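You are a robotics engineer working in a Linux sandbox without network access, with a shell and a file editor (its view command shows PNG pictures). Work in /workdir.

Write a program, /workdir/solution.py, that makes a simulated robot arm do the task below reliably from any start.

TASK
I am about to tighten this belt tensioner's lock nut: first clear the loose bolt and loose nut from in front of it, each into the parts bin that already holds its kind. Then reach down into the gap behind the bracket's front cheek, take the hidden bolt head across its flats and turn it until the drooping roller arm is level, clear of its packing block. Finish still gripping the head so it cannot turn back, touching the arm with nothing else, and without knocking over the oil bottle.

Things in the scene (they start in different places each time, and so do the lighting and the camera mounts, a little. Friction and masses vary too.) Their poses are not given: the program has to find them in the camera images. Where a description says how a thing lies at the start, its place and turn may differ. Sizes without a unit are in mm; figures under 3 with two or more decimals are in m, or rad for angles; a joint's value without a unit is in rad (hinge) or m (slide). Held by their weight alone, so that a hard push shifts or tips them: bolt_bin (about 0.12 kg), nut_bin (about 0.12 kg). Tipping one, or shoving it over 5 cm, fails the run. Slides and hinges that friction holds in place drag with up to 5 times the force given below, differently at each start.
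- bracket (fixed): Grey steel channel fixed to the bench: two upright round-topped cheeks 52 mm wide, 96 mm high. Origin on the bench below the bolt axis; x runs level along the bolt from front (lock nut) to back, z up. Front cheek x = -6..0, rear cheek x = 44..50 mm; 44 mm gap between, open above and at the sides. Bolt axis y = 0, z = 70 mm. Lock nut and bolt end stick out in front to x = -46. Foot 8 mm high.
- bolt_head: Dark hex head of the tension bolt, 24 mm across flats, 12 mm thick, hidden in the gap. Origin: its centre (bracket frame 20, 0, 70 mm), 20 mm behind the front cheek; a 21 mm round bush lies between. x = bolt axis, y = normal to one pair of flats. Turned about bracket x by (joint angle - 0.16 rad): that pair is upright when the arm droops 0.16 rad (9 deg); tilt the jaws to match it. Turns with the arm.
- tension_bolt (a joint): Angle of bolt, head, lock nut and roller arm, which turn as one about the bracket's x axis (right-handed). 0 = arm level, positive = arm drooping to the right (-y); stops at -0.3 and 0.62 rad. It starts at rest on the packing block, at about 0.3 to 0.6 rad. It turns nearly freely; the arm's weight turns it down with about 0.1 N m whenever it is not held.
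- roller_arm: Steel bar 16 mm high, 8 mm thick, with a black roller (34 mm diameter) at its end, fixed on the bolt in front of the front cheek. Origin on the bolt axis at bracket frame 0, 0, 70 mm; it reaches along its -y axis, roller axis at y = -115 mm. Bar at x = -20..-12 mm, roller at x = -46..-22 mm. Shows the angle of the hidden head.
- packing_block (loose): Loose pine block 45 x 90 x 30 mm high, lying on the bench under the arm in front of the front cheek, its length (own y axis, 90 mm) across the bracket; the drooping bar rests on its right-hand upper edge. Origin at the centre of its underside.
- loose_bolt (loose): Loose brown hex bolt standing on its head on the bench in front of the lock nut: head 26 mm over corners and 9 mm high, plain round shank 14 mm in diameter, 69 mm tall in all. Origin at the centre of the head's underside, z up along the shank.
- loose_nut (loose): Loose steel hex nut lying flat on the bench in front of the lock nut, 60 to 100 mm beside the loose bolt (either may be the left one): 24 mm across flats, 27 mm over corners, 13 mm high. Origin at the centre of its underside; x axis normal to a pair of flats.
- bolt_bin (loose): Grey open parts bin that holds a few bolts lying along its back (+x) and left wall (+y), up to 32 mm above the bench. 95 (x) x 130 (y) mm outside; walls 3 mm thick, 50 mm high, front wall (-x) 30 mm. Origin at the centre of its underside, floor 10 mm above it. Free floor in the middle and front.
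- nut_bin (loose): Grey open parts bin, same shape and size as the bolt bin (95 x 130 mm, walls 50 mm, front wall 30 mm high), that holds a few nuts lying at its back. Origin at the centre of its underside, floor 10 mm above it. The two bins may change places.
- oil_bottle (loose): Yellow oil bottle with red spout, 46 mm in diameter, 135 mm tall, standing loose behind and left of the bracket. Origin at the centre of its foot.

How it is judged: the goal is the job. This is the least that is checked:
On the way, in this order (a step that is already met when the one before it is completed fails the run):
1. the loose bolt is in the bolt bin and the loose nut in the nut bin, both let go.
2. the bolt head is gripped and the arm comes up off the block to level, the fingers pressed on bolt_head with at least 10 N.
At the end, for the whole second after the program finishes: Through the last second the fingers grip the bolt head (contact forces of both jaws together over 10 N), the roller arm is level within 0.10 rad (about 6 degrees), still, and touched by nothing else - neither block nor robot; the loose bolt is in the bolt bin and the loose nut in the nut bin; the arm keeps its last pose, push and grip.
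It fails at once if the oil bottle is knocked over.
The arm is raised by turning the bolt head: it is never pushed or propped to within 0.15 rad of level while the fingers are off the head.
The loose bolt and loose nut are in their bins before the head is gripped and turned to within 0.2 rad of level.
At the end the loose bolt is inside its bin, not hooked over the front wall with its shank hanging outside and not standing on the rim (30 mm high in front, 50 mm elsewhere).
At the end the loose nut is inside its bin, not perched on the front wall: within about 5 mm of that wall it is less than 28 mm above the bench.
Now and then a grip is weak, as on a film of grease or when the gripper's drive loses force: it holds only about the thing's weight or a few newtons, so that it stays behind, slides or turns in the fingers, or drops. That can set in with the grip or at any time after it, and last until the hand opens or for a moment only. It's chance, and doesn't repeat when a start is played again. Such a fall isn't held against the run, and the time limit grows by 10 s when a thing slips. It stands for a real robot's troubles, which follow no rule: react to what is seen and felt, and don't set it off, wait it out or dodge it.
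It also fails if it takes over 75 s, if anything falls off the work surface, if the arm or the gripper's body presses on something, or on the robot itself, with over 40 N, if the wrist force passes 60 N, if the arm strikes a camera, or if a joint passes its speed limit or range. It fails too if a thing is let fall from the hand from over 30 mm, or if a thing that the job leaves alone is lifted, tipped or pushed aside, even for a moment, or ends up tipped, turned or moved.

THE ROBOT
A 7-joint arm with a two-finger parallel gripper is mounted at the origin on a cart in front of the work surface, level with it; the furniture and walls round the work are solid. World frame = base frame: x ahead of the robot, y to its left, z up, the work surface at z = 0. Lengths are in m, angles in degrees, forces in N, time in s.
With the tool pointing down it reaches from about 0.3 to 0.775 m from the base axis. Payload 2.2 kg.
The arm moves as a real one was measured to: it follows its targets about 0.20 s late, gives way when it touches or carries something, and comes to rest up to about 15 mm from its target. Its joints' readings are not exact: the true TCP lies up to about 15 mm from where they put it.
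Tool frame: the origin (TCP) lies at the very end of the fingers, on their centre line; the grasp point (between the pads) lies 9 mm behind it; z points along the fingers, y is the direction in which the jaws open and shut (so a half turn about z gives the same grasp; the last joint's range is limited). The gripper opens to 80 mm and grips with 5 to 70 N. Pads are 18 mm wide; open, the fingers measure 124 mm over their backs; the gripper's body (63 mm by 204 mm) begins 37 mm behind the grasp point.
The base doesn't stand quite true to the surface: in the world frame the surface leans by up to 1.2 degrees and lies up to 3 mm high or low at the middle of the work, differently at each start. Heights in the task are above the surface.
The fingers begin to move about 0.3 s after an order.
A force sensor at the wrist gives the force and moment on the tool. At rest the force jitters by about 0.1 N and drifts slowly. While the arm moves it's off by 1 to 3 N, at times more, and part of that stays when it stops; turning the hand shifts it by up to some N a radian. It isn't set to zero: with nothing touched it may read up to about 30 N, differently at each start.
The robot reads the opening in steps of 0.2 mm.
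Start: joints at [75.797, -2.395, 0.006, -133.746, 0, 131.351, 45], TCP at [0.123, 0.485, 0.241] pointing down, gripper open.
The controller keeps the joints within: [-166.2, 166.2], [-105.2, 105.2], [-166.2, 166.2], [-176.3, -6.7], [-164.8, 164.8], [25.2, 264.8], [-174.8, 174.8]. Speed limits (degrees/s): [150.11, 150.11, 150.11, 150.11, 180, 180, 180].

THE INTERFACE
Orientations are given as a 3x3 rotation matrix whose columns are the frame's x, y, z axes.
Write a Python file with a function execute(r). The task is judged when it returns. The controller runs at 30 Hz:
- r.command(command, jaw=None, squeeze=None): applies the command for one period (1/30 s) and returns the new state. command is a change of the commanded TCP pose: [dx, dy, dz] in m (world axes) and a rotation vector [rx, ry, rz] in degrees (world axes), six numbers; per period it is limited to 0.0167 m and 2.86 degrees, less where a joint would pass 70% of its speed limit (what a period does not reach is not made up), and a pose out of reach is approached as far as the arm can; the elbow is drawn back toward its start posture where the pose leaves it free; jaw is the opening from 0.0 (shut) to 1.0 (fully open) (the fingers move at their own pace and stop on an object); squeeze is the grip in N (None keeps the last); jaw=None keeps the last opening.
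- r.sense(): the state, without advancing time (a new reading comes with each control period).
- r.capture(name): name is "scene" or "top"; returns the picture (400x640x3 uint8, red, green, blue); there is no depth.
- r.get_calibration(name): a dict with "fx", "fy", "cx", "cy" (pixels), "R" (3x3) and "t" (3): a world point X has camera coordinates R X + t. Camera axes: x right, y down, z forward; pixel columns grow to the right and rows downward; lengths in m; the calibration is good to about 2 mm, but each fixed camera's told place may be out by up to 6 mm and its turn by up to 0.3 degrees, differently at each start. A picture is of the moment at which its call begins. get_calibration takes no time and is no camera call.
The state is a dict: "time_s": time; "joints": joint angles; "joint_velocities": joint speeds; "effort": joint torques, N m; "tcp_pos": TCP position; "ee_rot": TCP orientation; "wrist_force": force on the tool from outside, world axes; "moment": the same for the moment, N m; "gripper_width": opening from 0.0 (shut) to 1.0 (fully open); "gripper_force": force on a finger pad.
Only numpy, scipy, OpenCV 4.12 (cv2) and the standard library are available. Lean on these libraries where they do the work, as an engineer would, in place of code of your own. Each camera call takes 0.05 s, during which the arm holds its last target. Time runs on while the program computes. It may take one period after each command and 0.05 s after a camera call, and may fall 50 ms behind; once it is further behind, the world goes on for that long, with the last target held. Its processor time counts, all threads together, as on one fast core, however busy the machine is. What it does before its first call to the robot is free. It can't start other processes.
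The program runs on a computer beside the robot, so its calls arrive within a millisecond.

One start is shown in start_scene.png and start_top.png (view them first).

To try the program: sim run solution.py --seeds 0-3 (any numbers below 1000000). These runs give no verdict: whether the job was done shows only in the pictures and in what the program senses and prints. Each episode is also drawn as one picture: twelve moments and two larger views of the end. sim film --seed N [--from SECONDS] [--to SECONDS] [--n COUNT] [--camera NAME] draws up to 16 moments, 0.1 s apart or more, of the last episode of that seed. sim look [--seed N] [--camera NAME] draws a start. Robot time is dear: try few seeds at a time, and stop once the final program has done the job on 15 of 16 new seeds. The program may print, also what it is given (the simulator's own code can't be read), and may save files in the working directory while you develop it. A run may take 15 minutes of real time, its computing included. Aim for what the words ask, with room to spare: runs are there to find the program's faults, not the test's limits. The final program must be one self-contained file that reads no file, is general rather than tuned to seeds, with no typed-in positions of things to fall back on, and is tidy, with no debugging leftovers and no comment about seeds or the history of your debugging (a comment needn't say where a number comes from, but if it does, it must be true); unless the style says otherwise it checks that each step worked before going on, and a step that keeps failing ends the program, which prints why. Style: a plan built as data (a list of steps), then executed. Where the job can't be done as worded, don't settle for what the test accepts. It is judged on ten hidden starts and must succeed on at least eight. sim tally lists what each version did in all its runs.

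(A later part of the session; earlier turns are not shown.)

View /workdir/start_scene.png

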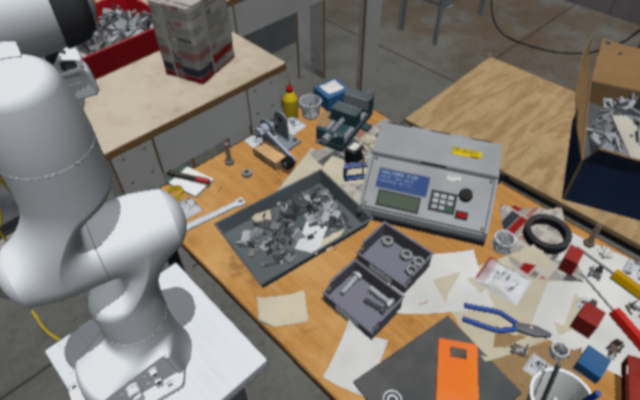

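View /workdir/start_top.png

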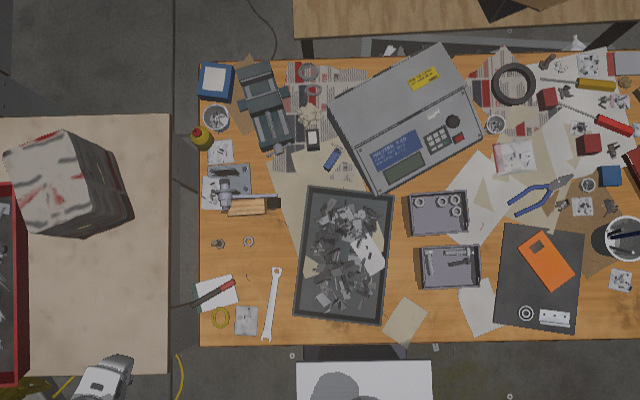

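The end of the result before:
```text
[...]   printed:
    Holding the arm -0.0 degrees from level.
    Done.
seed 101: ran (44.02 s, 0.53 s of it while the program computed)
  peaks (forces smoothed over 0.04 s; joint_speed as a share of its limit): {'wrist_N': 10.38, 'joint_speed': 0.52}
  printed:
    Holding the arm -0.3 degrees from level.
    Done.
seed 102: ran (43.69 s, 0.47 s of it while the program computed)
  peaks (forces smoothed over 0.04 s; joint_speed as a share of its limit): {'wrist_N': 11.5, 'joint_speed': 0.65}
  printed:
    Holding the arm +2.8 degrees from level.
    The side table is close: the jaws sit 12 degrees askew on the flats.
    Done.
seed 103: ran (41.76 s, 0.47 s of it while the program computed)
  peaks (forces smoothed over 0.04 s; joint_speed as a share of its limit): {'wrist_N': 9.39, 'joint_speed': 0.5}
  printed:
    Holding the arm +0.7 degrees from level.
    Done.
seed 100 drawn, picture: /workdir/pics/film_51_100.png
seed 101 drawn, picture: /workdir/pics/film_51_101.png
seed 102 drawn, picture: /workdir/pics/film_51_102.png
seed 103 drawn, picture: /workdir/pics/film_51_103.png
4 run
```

```bash
cd /workdir && ls pics | tail -20; python3 -c "
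import cv2,numpy as np
ims=[cv2.imread(f'pics/film_51_{s}.png')[-450:] for s in range(100,104)]
cv2.imwrite('m.png',np.vstack(ims))"; cat solution.py; sim tally | tail -20
```

View /workdir/m.png

```text
film_37_4.png
film_39_5.png
film_39_7.png
film_40_4.png
film_42_5.png
film_42_7.png
film_43_4.png
film_45_5.png
film_45_7.png
film_47_18.png
film_47_19.png
film_51_100.png
film_51_101.png
film_51_102.png
film_51_103.png
look_1.png
m1.png
m2.png
m3.png
m4.png
"""Clear the loose bolt and nut into their bins, then hold the tensioner's arm level by its bolt head.

Things are found by fitting their outlines to the two pictures. All positions are kept in the frame
in which the top camera sees them; sightings of the hand and touches tell the arm where it is in it.
The job is the list PLAN at the end of the file. Units: m, rad, N and s unless marked MM.
"""
from collections import Counter, deque, namedtuple

import cv2
import numpy as np
from scipy import ndimage
from scipy.spatial import ConvexHull
from scipy.spatial.transform import Rotation

cv2.setNumThreads(1)

MM = 1e-3
RATE = 30
UP = np.array([0.0, 0.0, 1.0])
DOWN = np.diag([1.0, -1.0, -1.0])
REACH = (0.28, 0.78)


class Failed(Exception):
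    """A step did not work; the message says why."""


def require(condition, why):
    if not condition:
        raise Failed(why)


def from_vector(vector):
    return cv2.Rodrigues(np.asarray(vector, float))[0]


def between(new, old):
    """Rotation vector that takes one orientation to another."""
    return Rotation.from_matrix(new @ old.T).as_rotvec()


def turn(axis, angle):
    return from_vector(np.eye(3)["xyz".index(axis)] * angle)


def eased(u):
    return u * u * (3 - 2 * u)


def placed(points, pose):
    """Points of a thing's own frame in the world; a pose is x, y, z, yaw."""
    return points @ turn("z", pose[3]).T + pose[:3]


def relative(points, pose):
    """World points in a thing's own frame."""
    return (points - pose[:3]) @ turn("z", pose[3])


# ---------------------------------------------------------------- shapes, as lists of convex parts

def box(x, y, z):
    """Corners of a box whose extents are given in mm."""
    return np.array([(a, b, c) for a in x for b in y for c in z]) * MM


def prism(axis, radius, ends, sides=16, centre=(0, 0), phase=0.0):
    """Corners of a regular prism along the x or z axis, sizes in mm."""
    a = phase + np.arange(sides) * 2 * np.pi / sides
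    u, v = centre[0] + radius * np.cos(a), centre[1] + radius * np.sin(a)
    rings = [np.c_[u, v, np.full(sides, e)] for e in ends]
    return np.vstack(rings)[:, [2, 0, 1] if axis == "x" else [0, 1, 2]] * MM


HEAD = np.array([20, 0, 70]) * MM
HEAD_PHASE = 0.16  # droop at which the head's flats are upright
HEAD_WIDTH = 24 * MM
ROLLER = np.array([-34, -115, 0]) * MM
BAR_AND_ROLLER = [box((-20, -12), (-123, 0), (-8, 8)), prism("x", 17, (-46, -22), centre=(-115, 0))]
BLOCK_ZONE = box((-62, -8), (-80, 50), (0, 30))
BIN = [np.array([(x, y, z) for x, z in ((-47.5, 0), (47.5, 0), (47.5, 50), (-25, 50), (-47.5, 30))
                 for y in (-65, 65)]) * MM]
BIN_WALLS = [box((-47.5, -44.5), (-65, 65), (0, 30)), box((44.5, 47.5), (-65, 65), (0, 50)),
             box((-47.5, 47.5), (-65, -62), (0, 50)), box((-47.5, 47.5), (62, 65), (0, 50))]
BIN_HALF = np.array([47.5, 65]) * MM
BIN_FLOOR = 10 * MM
SHAPES = {"bolt": [prism("z", 12.3, (0, 9)), prism("z", 7, (9, 69))],
          "nut": [prism("z", 13.7, (0, 13), 6, phase=np.pi / 6)]}
SIDE_TABLE_HEIGHT = 147 * MM


def on_bolt(points, droop):
    """Points of the roller arm's frame in the bracket's frame."""
    return points @ turn("x", droop).T + HEAD[2] * UP


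def bracket_at(pose):
    """The tensioner at x, y, z, yaw, droop; a part hides those listed before it."""
    def cheek(x):
        return np.vstack([prism("x", 26, x, 24, (0, 70)), box(x, (-26, 26), (8,))])

    def hexagon(x):
        return prism("x", 13.9, x, 6, phase=np.pi / 6 - HEAD_PHASE)
    bar, roller = BAR_AND_ROLLER
    rear = [hexagon((14, 26)), prism("x", 10.5, (0, 14))]
    front = [bar, prism("x", 16, (-22, -6)), hexagon((-36, -22)), prism("x", 8, (-46, -36)), roller]
    parts = [box((-10, 71), (-50, 50), (0, 8)), cheek((44, 50)), *(on_bolt(p, pose[4]) for p in rear),
             cheek((-6, 0)), *(on_bolt(p, pose[4]) for p in front)]
    return at_pose(parts)(pose)


def outside_bin(points, pose):
    """How far points lie outside a bin's outline, negative inside it."""
    return np.max(np.abs(relative(points, pose)[..., :2]) - BIN_HALF, -1)


def at_pose(parts):
    """Shape function of a rigid thing."""
    return lambda pose: [placed(part, pose) for part in parts]


# ---------------------------------------------------------------- pictures

class View:
    """One picture with its camera's calibration; shift moves the camera."""

    def __init__(self, image, calibration, shift=0.0):
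        self.R = np.array(calibration["R"])
        self.eye = shift - self.R.T @ calibration["t"]
        self.focal = np.array([calibration["fx"], calibration["fy"]])
        self.centre = np.array([calibration["cx"], calibration["cy"]])
        red, green, blue = cv2.split(image.astype(np.float32))
        total = red + green + blue + 10
        self.warmth = (red - blue) / total  # high on wood, nil on grey, hardly changed by shadows
        self.light = np.log(total + 30)

    def project(self, points):
        p = (points - self.eye) @ self.R.T
        return self.focal * p[..., :2] / p[..., 2:] + self.centre

    def on_plane(self, pixels, z):
        p = (np.asarray(pixels, float) - self.centre) / self.focal
        ray = np.concatenate([p, np.ones_like(p[..., :1])], -1) @ self.R
        return self.eye + ray * (z - self.eye[2]) / ray[..., 2:]

    def slide(self, point, z):
        """Where the line of sight through a point meets the height z."""
        return self.on_plane(self.project(point), z)


def sample(image, pixels):
    """Bilinear values at a two-dimensional array of pixel positions."""
    return cv2.remap(image, pixels.astype(np.float32), None, cv2.INTER_LINEAR,
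                     borderMode=cv2.BORDER_REPLICATE)


def level_grid(pose, z, half_x, half_y, cell=2 * MM):
    """Points of a level grid at height z above a pose, with rows along its x."""
    x, y = np.meshgrid(np.arange(-half_x, half_x + cell / 2, cell),
                       np.arange(-half_y, half_y + cell / 2, cell), indexing="ij")
    return placed(np.dstack([x, y, np.full_like(x, z)]), pose)


def plan_view(view, grid):
    """Warmth and light of a picture at the points of a grid."""
    pixels = view.project(grid)
    return sample(view.warmth, pixels), sample(view.light, pixels)


def in_reach(points):
    radius = np.hypot(points[..., 0], points[..., 1])
    return (radius > REACH[0]) & (radius < REACH[1])


def peaks(score, count, gap):
    """Rows and columns of the highest local maxima, best first."""
    spots = np.argwhere(score == ndimage.maximum_filter(score, gap))
    return [tuple(spot) for spot in spots[np.argsort(-score[tuple(spots.T)])[:count]]]


def ring_kernel(inner, outer, size=12):
    """Averaging kernel over a ring, radii in cells."""
    radius = np.hypot(*np.mgrid[-size:size + 1, -size:size + 1])
    ring = np.clip(outer + 0.5 - radius, 0, 1) * np.clip(radius - inner + 0.5, 0, 1)
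    return (ring / ring.sum()).astype(np.float32)


def outline(view, parts):
    """Points along the parts' visible outlines, as corner pairs, shares between them and normals."""
    rows, hulls, first = [], [], 0
    for part in parts:
        uv = view.project(part)
        i = cv2.convexHull(uv.astype(np.float32), returnPoints=False)[:, 0]
        j = np.roll(i, -1)
        edge = uv[j] - uv[i]
        length = np.linalg.norm(edge, axis=1) + 1e-9
        normal = edge[:, ::-1] * (1, -1) / length[:, None]
        hulls.append((normal, (normal * uv[i]).sum(1)))
        ends = np.cumsum(length)
        along = np.arange(0.5, ends[-1], 1.0)
        k = np.searchsorted(ends, along)
        share = (1 - (ends[k] - along) / length[k])[:, None]
        rows.append((i[k] + first, j[k] + first, share, normal[k], uv[i[k]] + share * edge[k]))
        first += len(part)
    visible = []
    for n, row in enumerate(rows):
        seen = np.ones(len(row[0]), bool)
        for normal, distance in hulls[n + 1:]:
            seen &= (row[4] @ normal.T - distance).max(1) > 0.3
        visible.append([column[seen] for column in row[:4]])
    return [np.concatenate(column) for column in zip(*visible)]


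def edge_strength(view, pixels, normal, shading):
    """How much each pixel looks like the edge of a grey thing whose outside lies along the normal."""
    def step(image):
        return sample(image, pixels + 0.9 * normal) - sample(image, pixels - 0.9 * normal)
    return np.tanh(step(view.warmth) / 0.15) + shading * np.tanh(np.abs(step(view.light)) / 0.4)


Fit = namedtuple("Fit", "score values")


def best_of(fits):
    return max(fits, key=lambda f: f.score)


def fit(view, shape, start, spread, shading=0.6, rounds=3):
    """The values near start for which shape(values) lies best on the picture's edges."""
    best, spread = np.array(start, float), np.array(spread, float)
    free = np.flatnonzero(spread)
    draws = np.random.default_rng(0)
    offsets = np.linspace(-12, 12, 193)
    for scale in 0.4 ** np.arange(rounds):
        i, j, share, normal = outline(view, shape(best))

        def pixels(values):
            corners = np.vstack(shape(values))
            return view.project(corners[i] + share * (corners[j] - corners[i]))
        here = pixels(best)
        slopes = np.array([((pixels(best + nudge) - here) * normal).sum(1) * 100
                           for nudge in np.diag(spread / 100)[free]])
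        table = edge_strength(view, here[:, None] + offsets[:, None] * normal[:, None],
                              normal[:, None], shading)
        mean, width = np.zeros(len(free)), scale
        for _ in range(5):
            trials = mean + width * draws.uniform(-1, 1, (150, len(free)))
            trials[0] = mean
            column = np.rint((trials @ slopes - offsets[0]) / (offsets[1] - offsets[0])).astype(int)
            scores = table[np.arange(len(table)), np.clip(column, 0, len(offsets) - 1)].mean(1)
            mean, width = trials[scores.argmax()], width * 0.55
        best[free] += mean * spread[free]
    return Fit(scores.max(), best)


def add_height(top, scene, shape, pose):
    """A pose from the top picture, moved to the height that the scene picture shows.

    Also returns the sideways shift by which the scene camera's calibration disagrees.
    """
    across = np.cross(pose[:3] - top.eye, pose[:3] - scene.eye)
    across /= np.linalg.norm(across)

    def moved(values):
        return np.r_[top.slide(pose[:3], values[0]) + values[1] * across, pose[3:]]
    z, sideways = fit(scene, lambda values: shape(moved(values)), (pose[2], 0), (0.025, 0.015)).values
    return moved((z, 0)), -sideways * across


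def find_bracket(top):
    """Pose and droop of the tensioner, searched from the dark spots that may be its roller."""
    grid = level_grid((np.mean(REACH), 0, 0, 0), 0.02, 0.3, 0.6, 3 * MM)
    _, light = plan_view(top, grid)
    dark = cv2.blur(light, (21, 21)) - cv2.blur(light, (9, 7))
    tries = []
    for spot in peaks(dark * in_reach(grid), 6, 13):
        for yaw in (-0.15, 0.15):
            origin = grid[spot] - turn("z", yaw) @ on_bolt(ROLLER, 0.45)
            tries.append(fit(top, bracket_at, (*origin[:2], 0, yaw, 0.45),
                             (0.015, 0.01, 0, 0.12, 0.1), rounds=1))
    found = fit(top, bracket_at, best_of(tries).values, (0.004, 0.004, 0, 0.04, 0.08))
    require(found.score > 0.42, "the tensioner is not in the picture")
    return found.values


def fit_part(top, name, point, shading=0.0):
    """Pose of the standing bolt or of the flat-lying nut near a point."""
    yaws, spread = ((-0.35, 0, 0.35), 0.3) if name == "nut" else ((0,), 0)
    return best_of(fit(top, at_pose(SHAPES[name]), (*point, yaw), (0.005, 0.005, 0, spread), shading)
                   for yaw in yaws)


def find_loose_parts(top, bracket):
    """Poses of the bolt and nut, a solid island and a ring in the wood in front of the bracket."""
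    grid = level_grid(np.r_[placed(np.array([-0.14, 0, 0]), bracket), bracket[3]], 0.008, 0.09, 0.13)
    warmth, _ = plan_view(top, grid)
    cover = np.clip(1 - warmth / np.percentile(warmth, 70), 0, 1)
    core, rim = (cv2.filter2D(cover, -1, ring_kernel(*radii)) for radii in ((-1, 2), (4, 5.5)))
    crowded = cv2.filter2D((cover > 0.3).astype(np.float32), -1, ring_kernel(9, 11))
    poses = {}
    for name, score in (("bolt", np.minimum(core, rim)), ("nut", rim - core)):
        spot = peaks(score - 2 * crowded, 1, 5)[0]
        found = fit_part(top, name, (*grid[spot][:2], bracket[2]))
        require(found.score > 0.3, f"the loose {name} is not in front of the tensioner")
        poses[name] = found.values
    require(np.linalg.norm(poses["bolt"][:2] - poses["nut"][:2]) > 0.04, "cannot tell bolt from nut")
    return poses


def ring_score(top, pose):
    """How much the contents of a bin look like nuts lying flat."""
    _, light = plan_view(top, level_grid(pose, 0.022, 0.044, 0.061))
    match = cv2.matchTemplate(light, ring_kernel(4, 6, 7), cv2.TM_CCOEFF_NORMED)
    return np.mean([match[spot] for spot in peaks(match, 3, 9)])


def find_bins(top, bracket):
    """Poses of the bins: the two best rectangles of their size, told apart by what lies in them."""
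    tries = []
    for yaw in np.linspace(-0.24, 0.24, 5):
        grid = level_grid((np.mean(REACH), 0, 0, yaw), 0.035, 0.3, 0.6, 3 * MM)
        warmth, light = plan_view(top, grid)
        sides = []
        for axis, half, window in ((0, 16, (3, 39)), (1, 22, (27, 3))):
            for sign in (1, -1):
                outside, inside = -sign * (half + 2), -sign * (half - 1)
                steps = [(np.roll(image, outside, axis) - np.roll(image, inside, axis)) / unit
                         for image, unit in ((warmth, 0.15), (light, 0.4))]
                sides.append(ndimage.uniform_filter(np.tanh(np.maximum(*steps)), window))
        allowed = in_reach(grid) & (np.linalg.norm(grid - bracket[:3], axis=-1) > 0.11)
        score = (np.min(sides, 0) + np.mean(sides, 0)) * allowed
        tries += [Fit(score[spot], (*grid[spot][:2], 0, yaw)) for spot in peaks(score, 3, 15)]
    found = []
    for _, start in sorted(tries, reverse=True):
        if len(found) < 3 and all(np.hypot(*(f.values[:2] - start[:2])) > 0.08 for f in found):
            found.append(fit(top, at_pose(BIN), start, (0.008, 0.008, 0, 0.1)))
    pair = sorted(found, key=lambda f: -f.score)[:2]
    require(len(pair) == 2 and pair[1].score > 0.6, "the two bins are not in the picture")
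    rings = [ring_score(top, f.values) for f in pair]
    require(abs(rings[0] - rings[1]) > 0.03, "cannot tell the bolt bin from the nut bin")
    return {name: pair[i].values for name, i in zip(("bolt", "nut"), np.argsort(rings))}


def find_droop(scene, bracket):
    """The arm's angle at which its black roller covers the darkest, greyest pixels."""
    droops = np.arange(-0.3, 0.65, 0.005)
< truncated lines 367-779 >
...name, tips, rest):
        """Clearance of each placing of the hand. The light bins may be nudged, but not stood on."""
        table = box((0, 800), (0, 300), (-100, SIDE_TABLE_HEIGHT / MM)) + (0, self.side_table, self.bracket[2])
        firm = [*bracket_at(self.bracket), placed(BLOCK_ZONE, self.bracket), table]
        for other in self.parts.keys() - {name}:
            firm += at_pose(SHAPES[other])(self.parts[other].pose)
        walls = [wall for pose in self.bins.values() for wall in at_pose(BIN_WALLS)(pose)]
        centre, room = tips[0].mean(0), np.full(len(tips), 15 * MM)
        for points, parts in ((np.hstack([tips, rest]), firm), (tips, walls)):
            for part in parts:
                if np.linalg.norm(np.clip(centre, part.min(0), part.max(0)) - centre) < 0.13:
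                    room = np.minimum(room, clearance(points, part))
        return room

    def choose_grasp(self, name, part, floor):
        """Grasp, opening and yaw for a pick: clear of everything, square to the part and not yet tried.

        A part that was lost lies among things of unknown shape, so there the finger tips also keep
        to bare wood where they can.
        """
        lost, options = name in self.lost, []
        for rank, grasp in enumerate(part.grasps):
            yaws = np.radians(np.arange(-75, 126, 5.0))
            square = yaws if grasp.square is None else part.pose[3] + grasp.square
            yaws = np.r_[yaws, square[(square > yaws[0]) & (square < yaws[-1])]]
            skew = np.abs(yaws[:, None] - square).min(1)
            allowed = skew < (0.1 if grasp is BOLT_BY_ENDS else 0.53)
            yaws, skew = yaws[allowed], skew[allowed]
            rots = np.array([(turn("z", yaw) @ DOWN).T for yaw in yaws])
            tried = sum(np.abs(np.sin(yaws - yaw)) < 0.4 for yaw in self.tried_yaws)
            tcp = np.r_[part.pose[:2], floor + grasp.height]
            for narrowing, spare in enumerate((0.036, 0.02, 0.012) if lost else (0.02,)):
                opening = min(grasp.width + spare, JAW_SPAN)
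                tips, rest = (points @ rots + tcp for points in hand_points(opening))
                room = self.room_for_hand(name, tips, rest)
                cost = 30 * skew ** 2 + np.abs(yaws) + 15 * tried + 8 * rank + narrowing - room / MM
                if lost:
                    clutter = (plan_view(self.first_picture, tips + 0.02 * UP)[0] < 0.7 * self.wood).mean(1)
                    cost += 100 * clutter + 3 * np.abs(yaws) + np.maximum(room / MM - 5, 0)
                options += [(c, grasp, opening, yaw) for c, yaw in zip(cost[room > MM], yaws[room > MM])]
        require(options, f"there is no room for the hand round the {name}")
        return min(options, key=lambda option: option[0])[1:]

    def pick(self, name):
        """Take a part from above and lift it; from then on the grip is watched."""
        arm, part = self.arm, self.parts[name]
        floor = part.pose[2] + (BIN_FLOOR if self.outside_bins(part.pose[:3]) < 0 else 0)
        grasp, opening, yaw = self.choose_grasp(name, part, floor)
        tcp = np.r_[part.pose[:2], floor + grasp.height]
        self.tried_yaws.append(yaw)
        self.rise()
        arm.set_jaw(opening)
        self.travel(self.above(tcp, TRAVEL_HEIGHT), yaw)
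        arm.settle(5 * MM)
        touched = arm.advance(tcp, 0.0 if grasp.height else 0.02)
        require(arm.pos[2] < tcp[2] + 10 * MM, f"something stops the hand above the {name}")
        del self.parts[name]
        if touched and not grasp.height and name not in self.lost:
            arm.learn_height(floor)
        self.grip(PART_SQUEEZE, opening)
        require(max(grasp.width - 12 * MM, 11 * MM) < arm.width < grasp.width + 14 * MM,
                f"the fingers missed the {name}")
        self.held, self.tried_yaws = grasp, []
        arm.watch = lambda: self.check_hold(name)
        self.rise()

    def grip(self, squeeze, opening):
        """Close the fingers; a grip that comes out weak is opened and taken again."""
        arm = self.arm
        for _ in range(3):
            arm.set_jaw(0, squeeze)
            arm.await_jaw()
            if arm.width < 5 * MM or arm.state["gripper_force"] > squeeze / 2:
                return
            arm.set_jaw(opening)
            arm.await_jaw()
        raise Failed("the grip stays weak")

    def check_hold(self, name):
        if self.arm.width < 8 * MM:
            self.held = self.arm.watch = None
            raise Failed(f"the {name} slipped out of the fingers")

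    def place(self, name):
        """Carry the held part to the free floor of its bin, touch it down and let go."""
        arm, grasp, pose = self.arm, self.held, self.bins[name]
        spot = placed(grasp.spot, pose)
        tcp = self.above(spot, BIN_FLOOR + grasp.spot[2] + grasp.height)
        self.rise()
        self.travel(self.above(spot, TRAVEL_HEIGHT), pose[3] + grasp.yaw)
        arm.settle(4 * MM)
        arm.sight_cap(self.look("top"))
        # Contact is not required: a part that slides in the fingers is down without being felt.
        arm.advance(tcp, 0.0 if grasp.spot[2] else 0.014)
        self.held = arm.watch = None
        arm.set_jaw(arm.width + (16 if grasp is STANDING_BOLT else 7) * MM)
        arm.await_jaw()
        self.rise()

    def check_placed(self, name):
        """Look that the part lies wholly inside its bin."""
        self.travel(self.station, 0)
        self.arm.settle(6 * MM)
        top, grid = self.look("top"), level_grid(self.bins[name], 0.025, 0.09, 0.09)
        points = grid[find_newcomer(name, self.changes_at_bins(name, top, grid))]
        require(np.percentile(outside_bin(points, self.bins[name]), 97) < 0, f"the {name} is not inside its bin")
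        self.bins_picture, self.bins_then = top, dict(self.bins)

    def head_pose(self, tilt, back=0.0):
        """TCP pose with the pads on the head and the hand tilted about the bolt, or drawn back from there.

        The hand is turned half round, so that its slimmer end faces the side table.
        """
        rot = turn("z", self.bracket[3]) @ turn("x", tilt) @ turn("z", np.pi) @ DOWN
        return self.head + rot[:, 2] * (PAD_DEPTH - back), rot

    def hover_over_head(self):
        """Bring the hand above the gap, tilted to match the head's flats, and sight it again there.

        Where the side table would stop the hand short of level, the jaws are set askew by the
        angle that is lacking, and bear on the edges of the same two flats.
        """
        arm = self.arm
        self.head = placed(HEAD, self.bracket)
        self.table_tilt = (SIDE_ROOM - (self.side_table - self.head[1])) / SIDE_ROOM_PER_RAD - HEAD_PHASE
        self.skew = min(max(self.table_tilt - (self.slope[1] - HEAD_PHASE), 0) + self.extra_skew, MAX_SKEW)
        self.tilt = self.bracket[4] - HEAD_PHASE + self.skew
        pos, rot = self.head_pose(self.tilt, 0.075)
        arm.set_jaw(HEAD_WIDTH + 22 * MM)
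        if np.linalg.norm(between(rot, arm.goal_rot)) > np.pi / 2:
            self.travel(self.above((arm.goal_pos + pos) / 2, TRAVEL_HEIGHT + 0.01), self.bracket[3] + np.pi / 2)
        arm.move(pos, rot)
        arm.settle(3 * MM)
        require(arm.sight_cap(self.look("top")), "cannot see the wrist")

    def enter_gap(self):
        require(not self.arm.advance(self.head_pose(self.tilt)[0]), "the fingers met something above the head")

    def grip_head(self):
        """Close on the head, which centres the hand; it is then turned about where it has come to lie."""
        arm = self.arm
        self.grip(HEAD_SQUEEZE, HEAD_WIDTH + 12 * MM)
        require(22.5 * MM < arm.width < 28 * MM, "the fingers are not on the head")
        arm.goal_pos = arm.pos
        self.head = arm.goal_pos - arm.goal_rot[:, 2] * PAD_DEPTH
        self.on_head, self.head_width = True, arm.width
        arm.watch = self.check_head_hold

    def check_head_hold(self):
        arm = self.arm
        require(arm.state["gripper_force"] > HEAD_SQUEEZE / 3, "the grip on the head went weak")
        require(arm.width < self.head_width + 1.5 * MM, "the head turns in the fingers")

    def measure_droop(self):
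        """The roller arm's angle to the bench, as seen; averaged with the hand's tilt while the two agree."""
        seen = find_droop(self.look("scene"), self.bracket)
        fingers = turn("z", -self.bracket[3]) @ self.arm.rot[:, 2]
        felt = np.arctan2(fingers[1], -fingers[2]) + HEAD_PHASE - self.skew
        return ((seen + felt) / 2 if abs(seen - felt) < 0.06 else seen) - self.slope[1]

    def head_torque(self, rest):
        """Moment on the hand about the bolt's axis, over and above a wrench read at rest."""
        arm = self.arm
        force, moment = np.split(arm.wrench(2) - rest, 2)
        sensor = arm.pos - arm.rot[:, 2] * SENSOR_DEPTH
        return (moment + np.cross(sensor - self.head, force)) @ turn("z", self.bracket[3])[:, 0]

    def swing(self, tilt):
        """Turn the hand about the bolt, slowly at the end; False if it touched the side table first."""
        arm, rest, speed, torques = self.arm, self.arm.wrench(), 0.0, deque(maxlen=12)
        while abs(tilt - self.tilt) > 1e-6:
            speed = min(speed + 0.03, np.clip(1.5 * abs(tilt - self.tilt), 0.08, 0.3))
            self.tilt += np.clip(tilt - self.tilt, -speed / RATE, speed / RATE)
            arm.tick(*self.head_pose(self.tilt), TRIM_TURN)
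            torques.append(self.head_torque(rest))
            if tilt < self.tilt < self.table_tilt + 0.1 and torques[-1] - torques[0] > 0.6:
                self.swing(self.tilt + 0.05)
                return False
        arm.wait(0.5, TRIM_TURN)
        return True

    def level_arm(self):
        """Turn the head by the arm's droop, then by whatever the picture shows to be left."""
        droop = self.bracket[4] - self.slope[1]
        for _ in range(3):
            free = self.swing(self.tilt - droop)
            droop = self.measure_droop()
            if abs(droop) < LEVEL_AIM:
                return
            if not free:
                self.extra_skew += droop
                raise Failed("the side table stops the hand before the arm is level")
            require(abs(droop) < 0.15, "the arm did not come up with the hand")
        raise Failed("the arm does not come level")

    def check_level(self):
        """Hold still and look that the arm stays level."""
        self.arm.wait(0.6, TRIM_NONE)
        droop = self.measure_droop()
        require(abs(droop) < LEVEL_AIM + 0.025, "the arm does not stay level")
        print(f"Holding the arm {np.degrees(droop):+.1f} degrees from level.")
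        if self.skew:
            print(f"The side table is close: the jaws sit {np.degrees(self.skew):.0f} degrees askew on the flats.")

    def recover(self):
        """After a failed step: lower the roller arm if the head is held; let go of all but a carried part."""
        arm = self.arm
        if self.held:
            return
        arm.watch = None
        if self.on_head:
            self.on_head = False
            self.swing(self.tilt + max(self.bracket[4] - self.slope[1] - self.measure_droop() - 0.02, 0))
            arm.set_jaw(HEAD_WIDTH + 22 * MM)
            arm.await_jaw()
            self.swing(self.bracket[4] - HEAD_PHASE + self.skew)
        elif arm.jaw == 0 and arm.width > 5 * MM:
            arm.set_jaw(min(arm.width + 12 * MM, JAW_SPAN))
            arm.await_jaw()


# ---------------------------------------------------------------- the plan

# A step is run if needed(job) holds; when it fails, the plan goes on from the step named in resume.
Step = namedtuple("Step", "name action resume arguments needed", defaults=((), lambda job: True))


def clearing(name):
    find, part = f"find the {name}", (name,)
    return [Step(find, Job.find_part, find, part, lambda job: name not in job.parts and not job.held),
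            Step(f"pick up the {name}", Job.pick, find, part, lambda job: name in job.parts),
            Step(f"put the {name} in its bin", Job.place, find, part, lambda job: job.held),
            Step(f"check the {name}", Job.check_placed, find, part)]


PLAN = [Step("survey the bench", Job.survey, "survey the bench"),
        Step("sight the hand", Job.sight_hand, "sight the hand"),
        *clearing("bolt"),
        *clearing("nut"),
        Step("hover over the head", Job.hover_over_head, "hover over the head"),
        Step("reach into the gap", Job.enter_gap, "hover over the head"),
        Step("grip the head", Job.grip_head, "hover over the head"),
        Step("turn the arm level", Job.level_arm, "hover over the head"),
        Step("check the hold", Job.check_level, "hover over the head")]
ATTEMPTS = 4


def execute(r):
    job, failures, index = Job(r), Counter(), 0
    names = [step.name for step in PLAN]
    while index < len(PLAN):
        step = PLAN[index]
        try:
            if step.needed(job):
                step.action(job, *step.arguments)
            index += 1
        except Failed as why:
            failures[step.name] += 1
            print(f"{job.arm.time:.1f} s: '{step.name}' failed: {why}")
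            if failures[step.name] >= ATTEMPTS:
                print("Giving up: the job is not done.")
                return
            job.recover()
            index = names.index(step.resume)
    print("Done.")
versions 1-2: 20 runs
version 3, ex1.py: 1 runs, on seeds 0; peak wrist force 1 N, highest fall 0 mm, largest shift of a thing to be left alone 0 mm
version 4, ex2.py: 1 runs, on seeds 3; peak wrist force 7 N, highest fall 0 mm, largest shift of a thing to be left alone 0 mm
version 5, ex3.py: 1 runs, on seeds 3; peak wrist force 4 N, highest fall 0 mm, largest shift of a thing to be left alone 0 mm
version 6, dev.py: 2 runs, on seeds 0,3; peak wrist force 41 N, highest fall 0 mm, largest shift of a thing to be left alone 0 mm
version 7, dev.py: 3 runs, on seeds 4-6; peak wrist force 10 N, highest fall 0 mm, largest shift of a thing to be left alone 1 mm
version 8, ex4.py: 2 runs, on seeds 0,3; peak wrist force 8 N, highest fall 0 mm, largest shift of a thing to be left alone 0 mm
version 9, dev.py: 4 runs, on seeds 1-2,18-19; peak wrist force 13 N, highest fall 1 mm, largest shift of a thing to be left alone 0 mm
version 10, dev.py: 5 runs, on seeds 4-5,7; peak wrist force 15 N, highest fall 65 mm, largest shift of a thing to be left alone 0 mm
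version 11, dev.py: 3 runs, on seeds 4-5,7; peak wrist force 13 N, highest fall 94 mm, largest shift of a thing to be left alone 0 mm
version 12, dev.py: 3 runs, on seeds 4-5,7; peak wrist force 14 N, highest fall 96 mm, largest shift of a thing to be left alone 0 mm
version 13, dev.py: 2 runs, on seeds 18-19; peak wrist force 12 N, highest fall 0 mm, largest shift of a thing to be left alone 0 mm
version 14, solution.py as it stands: 4 runs, on seeds 100-103; peak wrist force 12 N, highest fall 0 mm, largest shift of a thing to be left alone 0 mm
```

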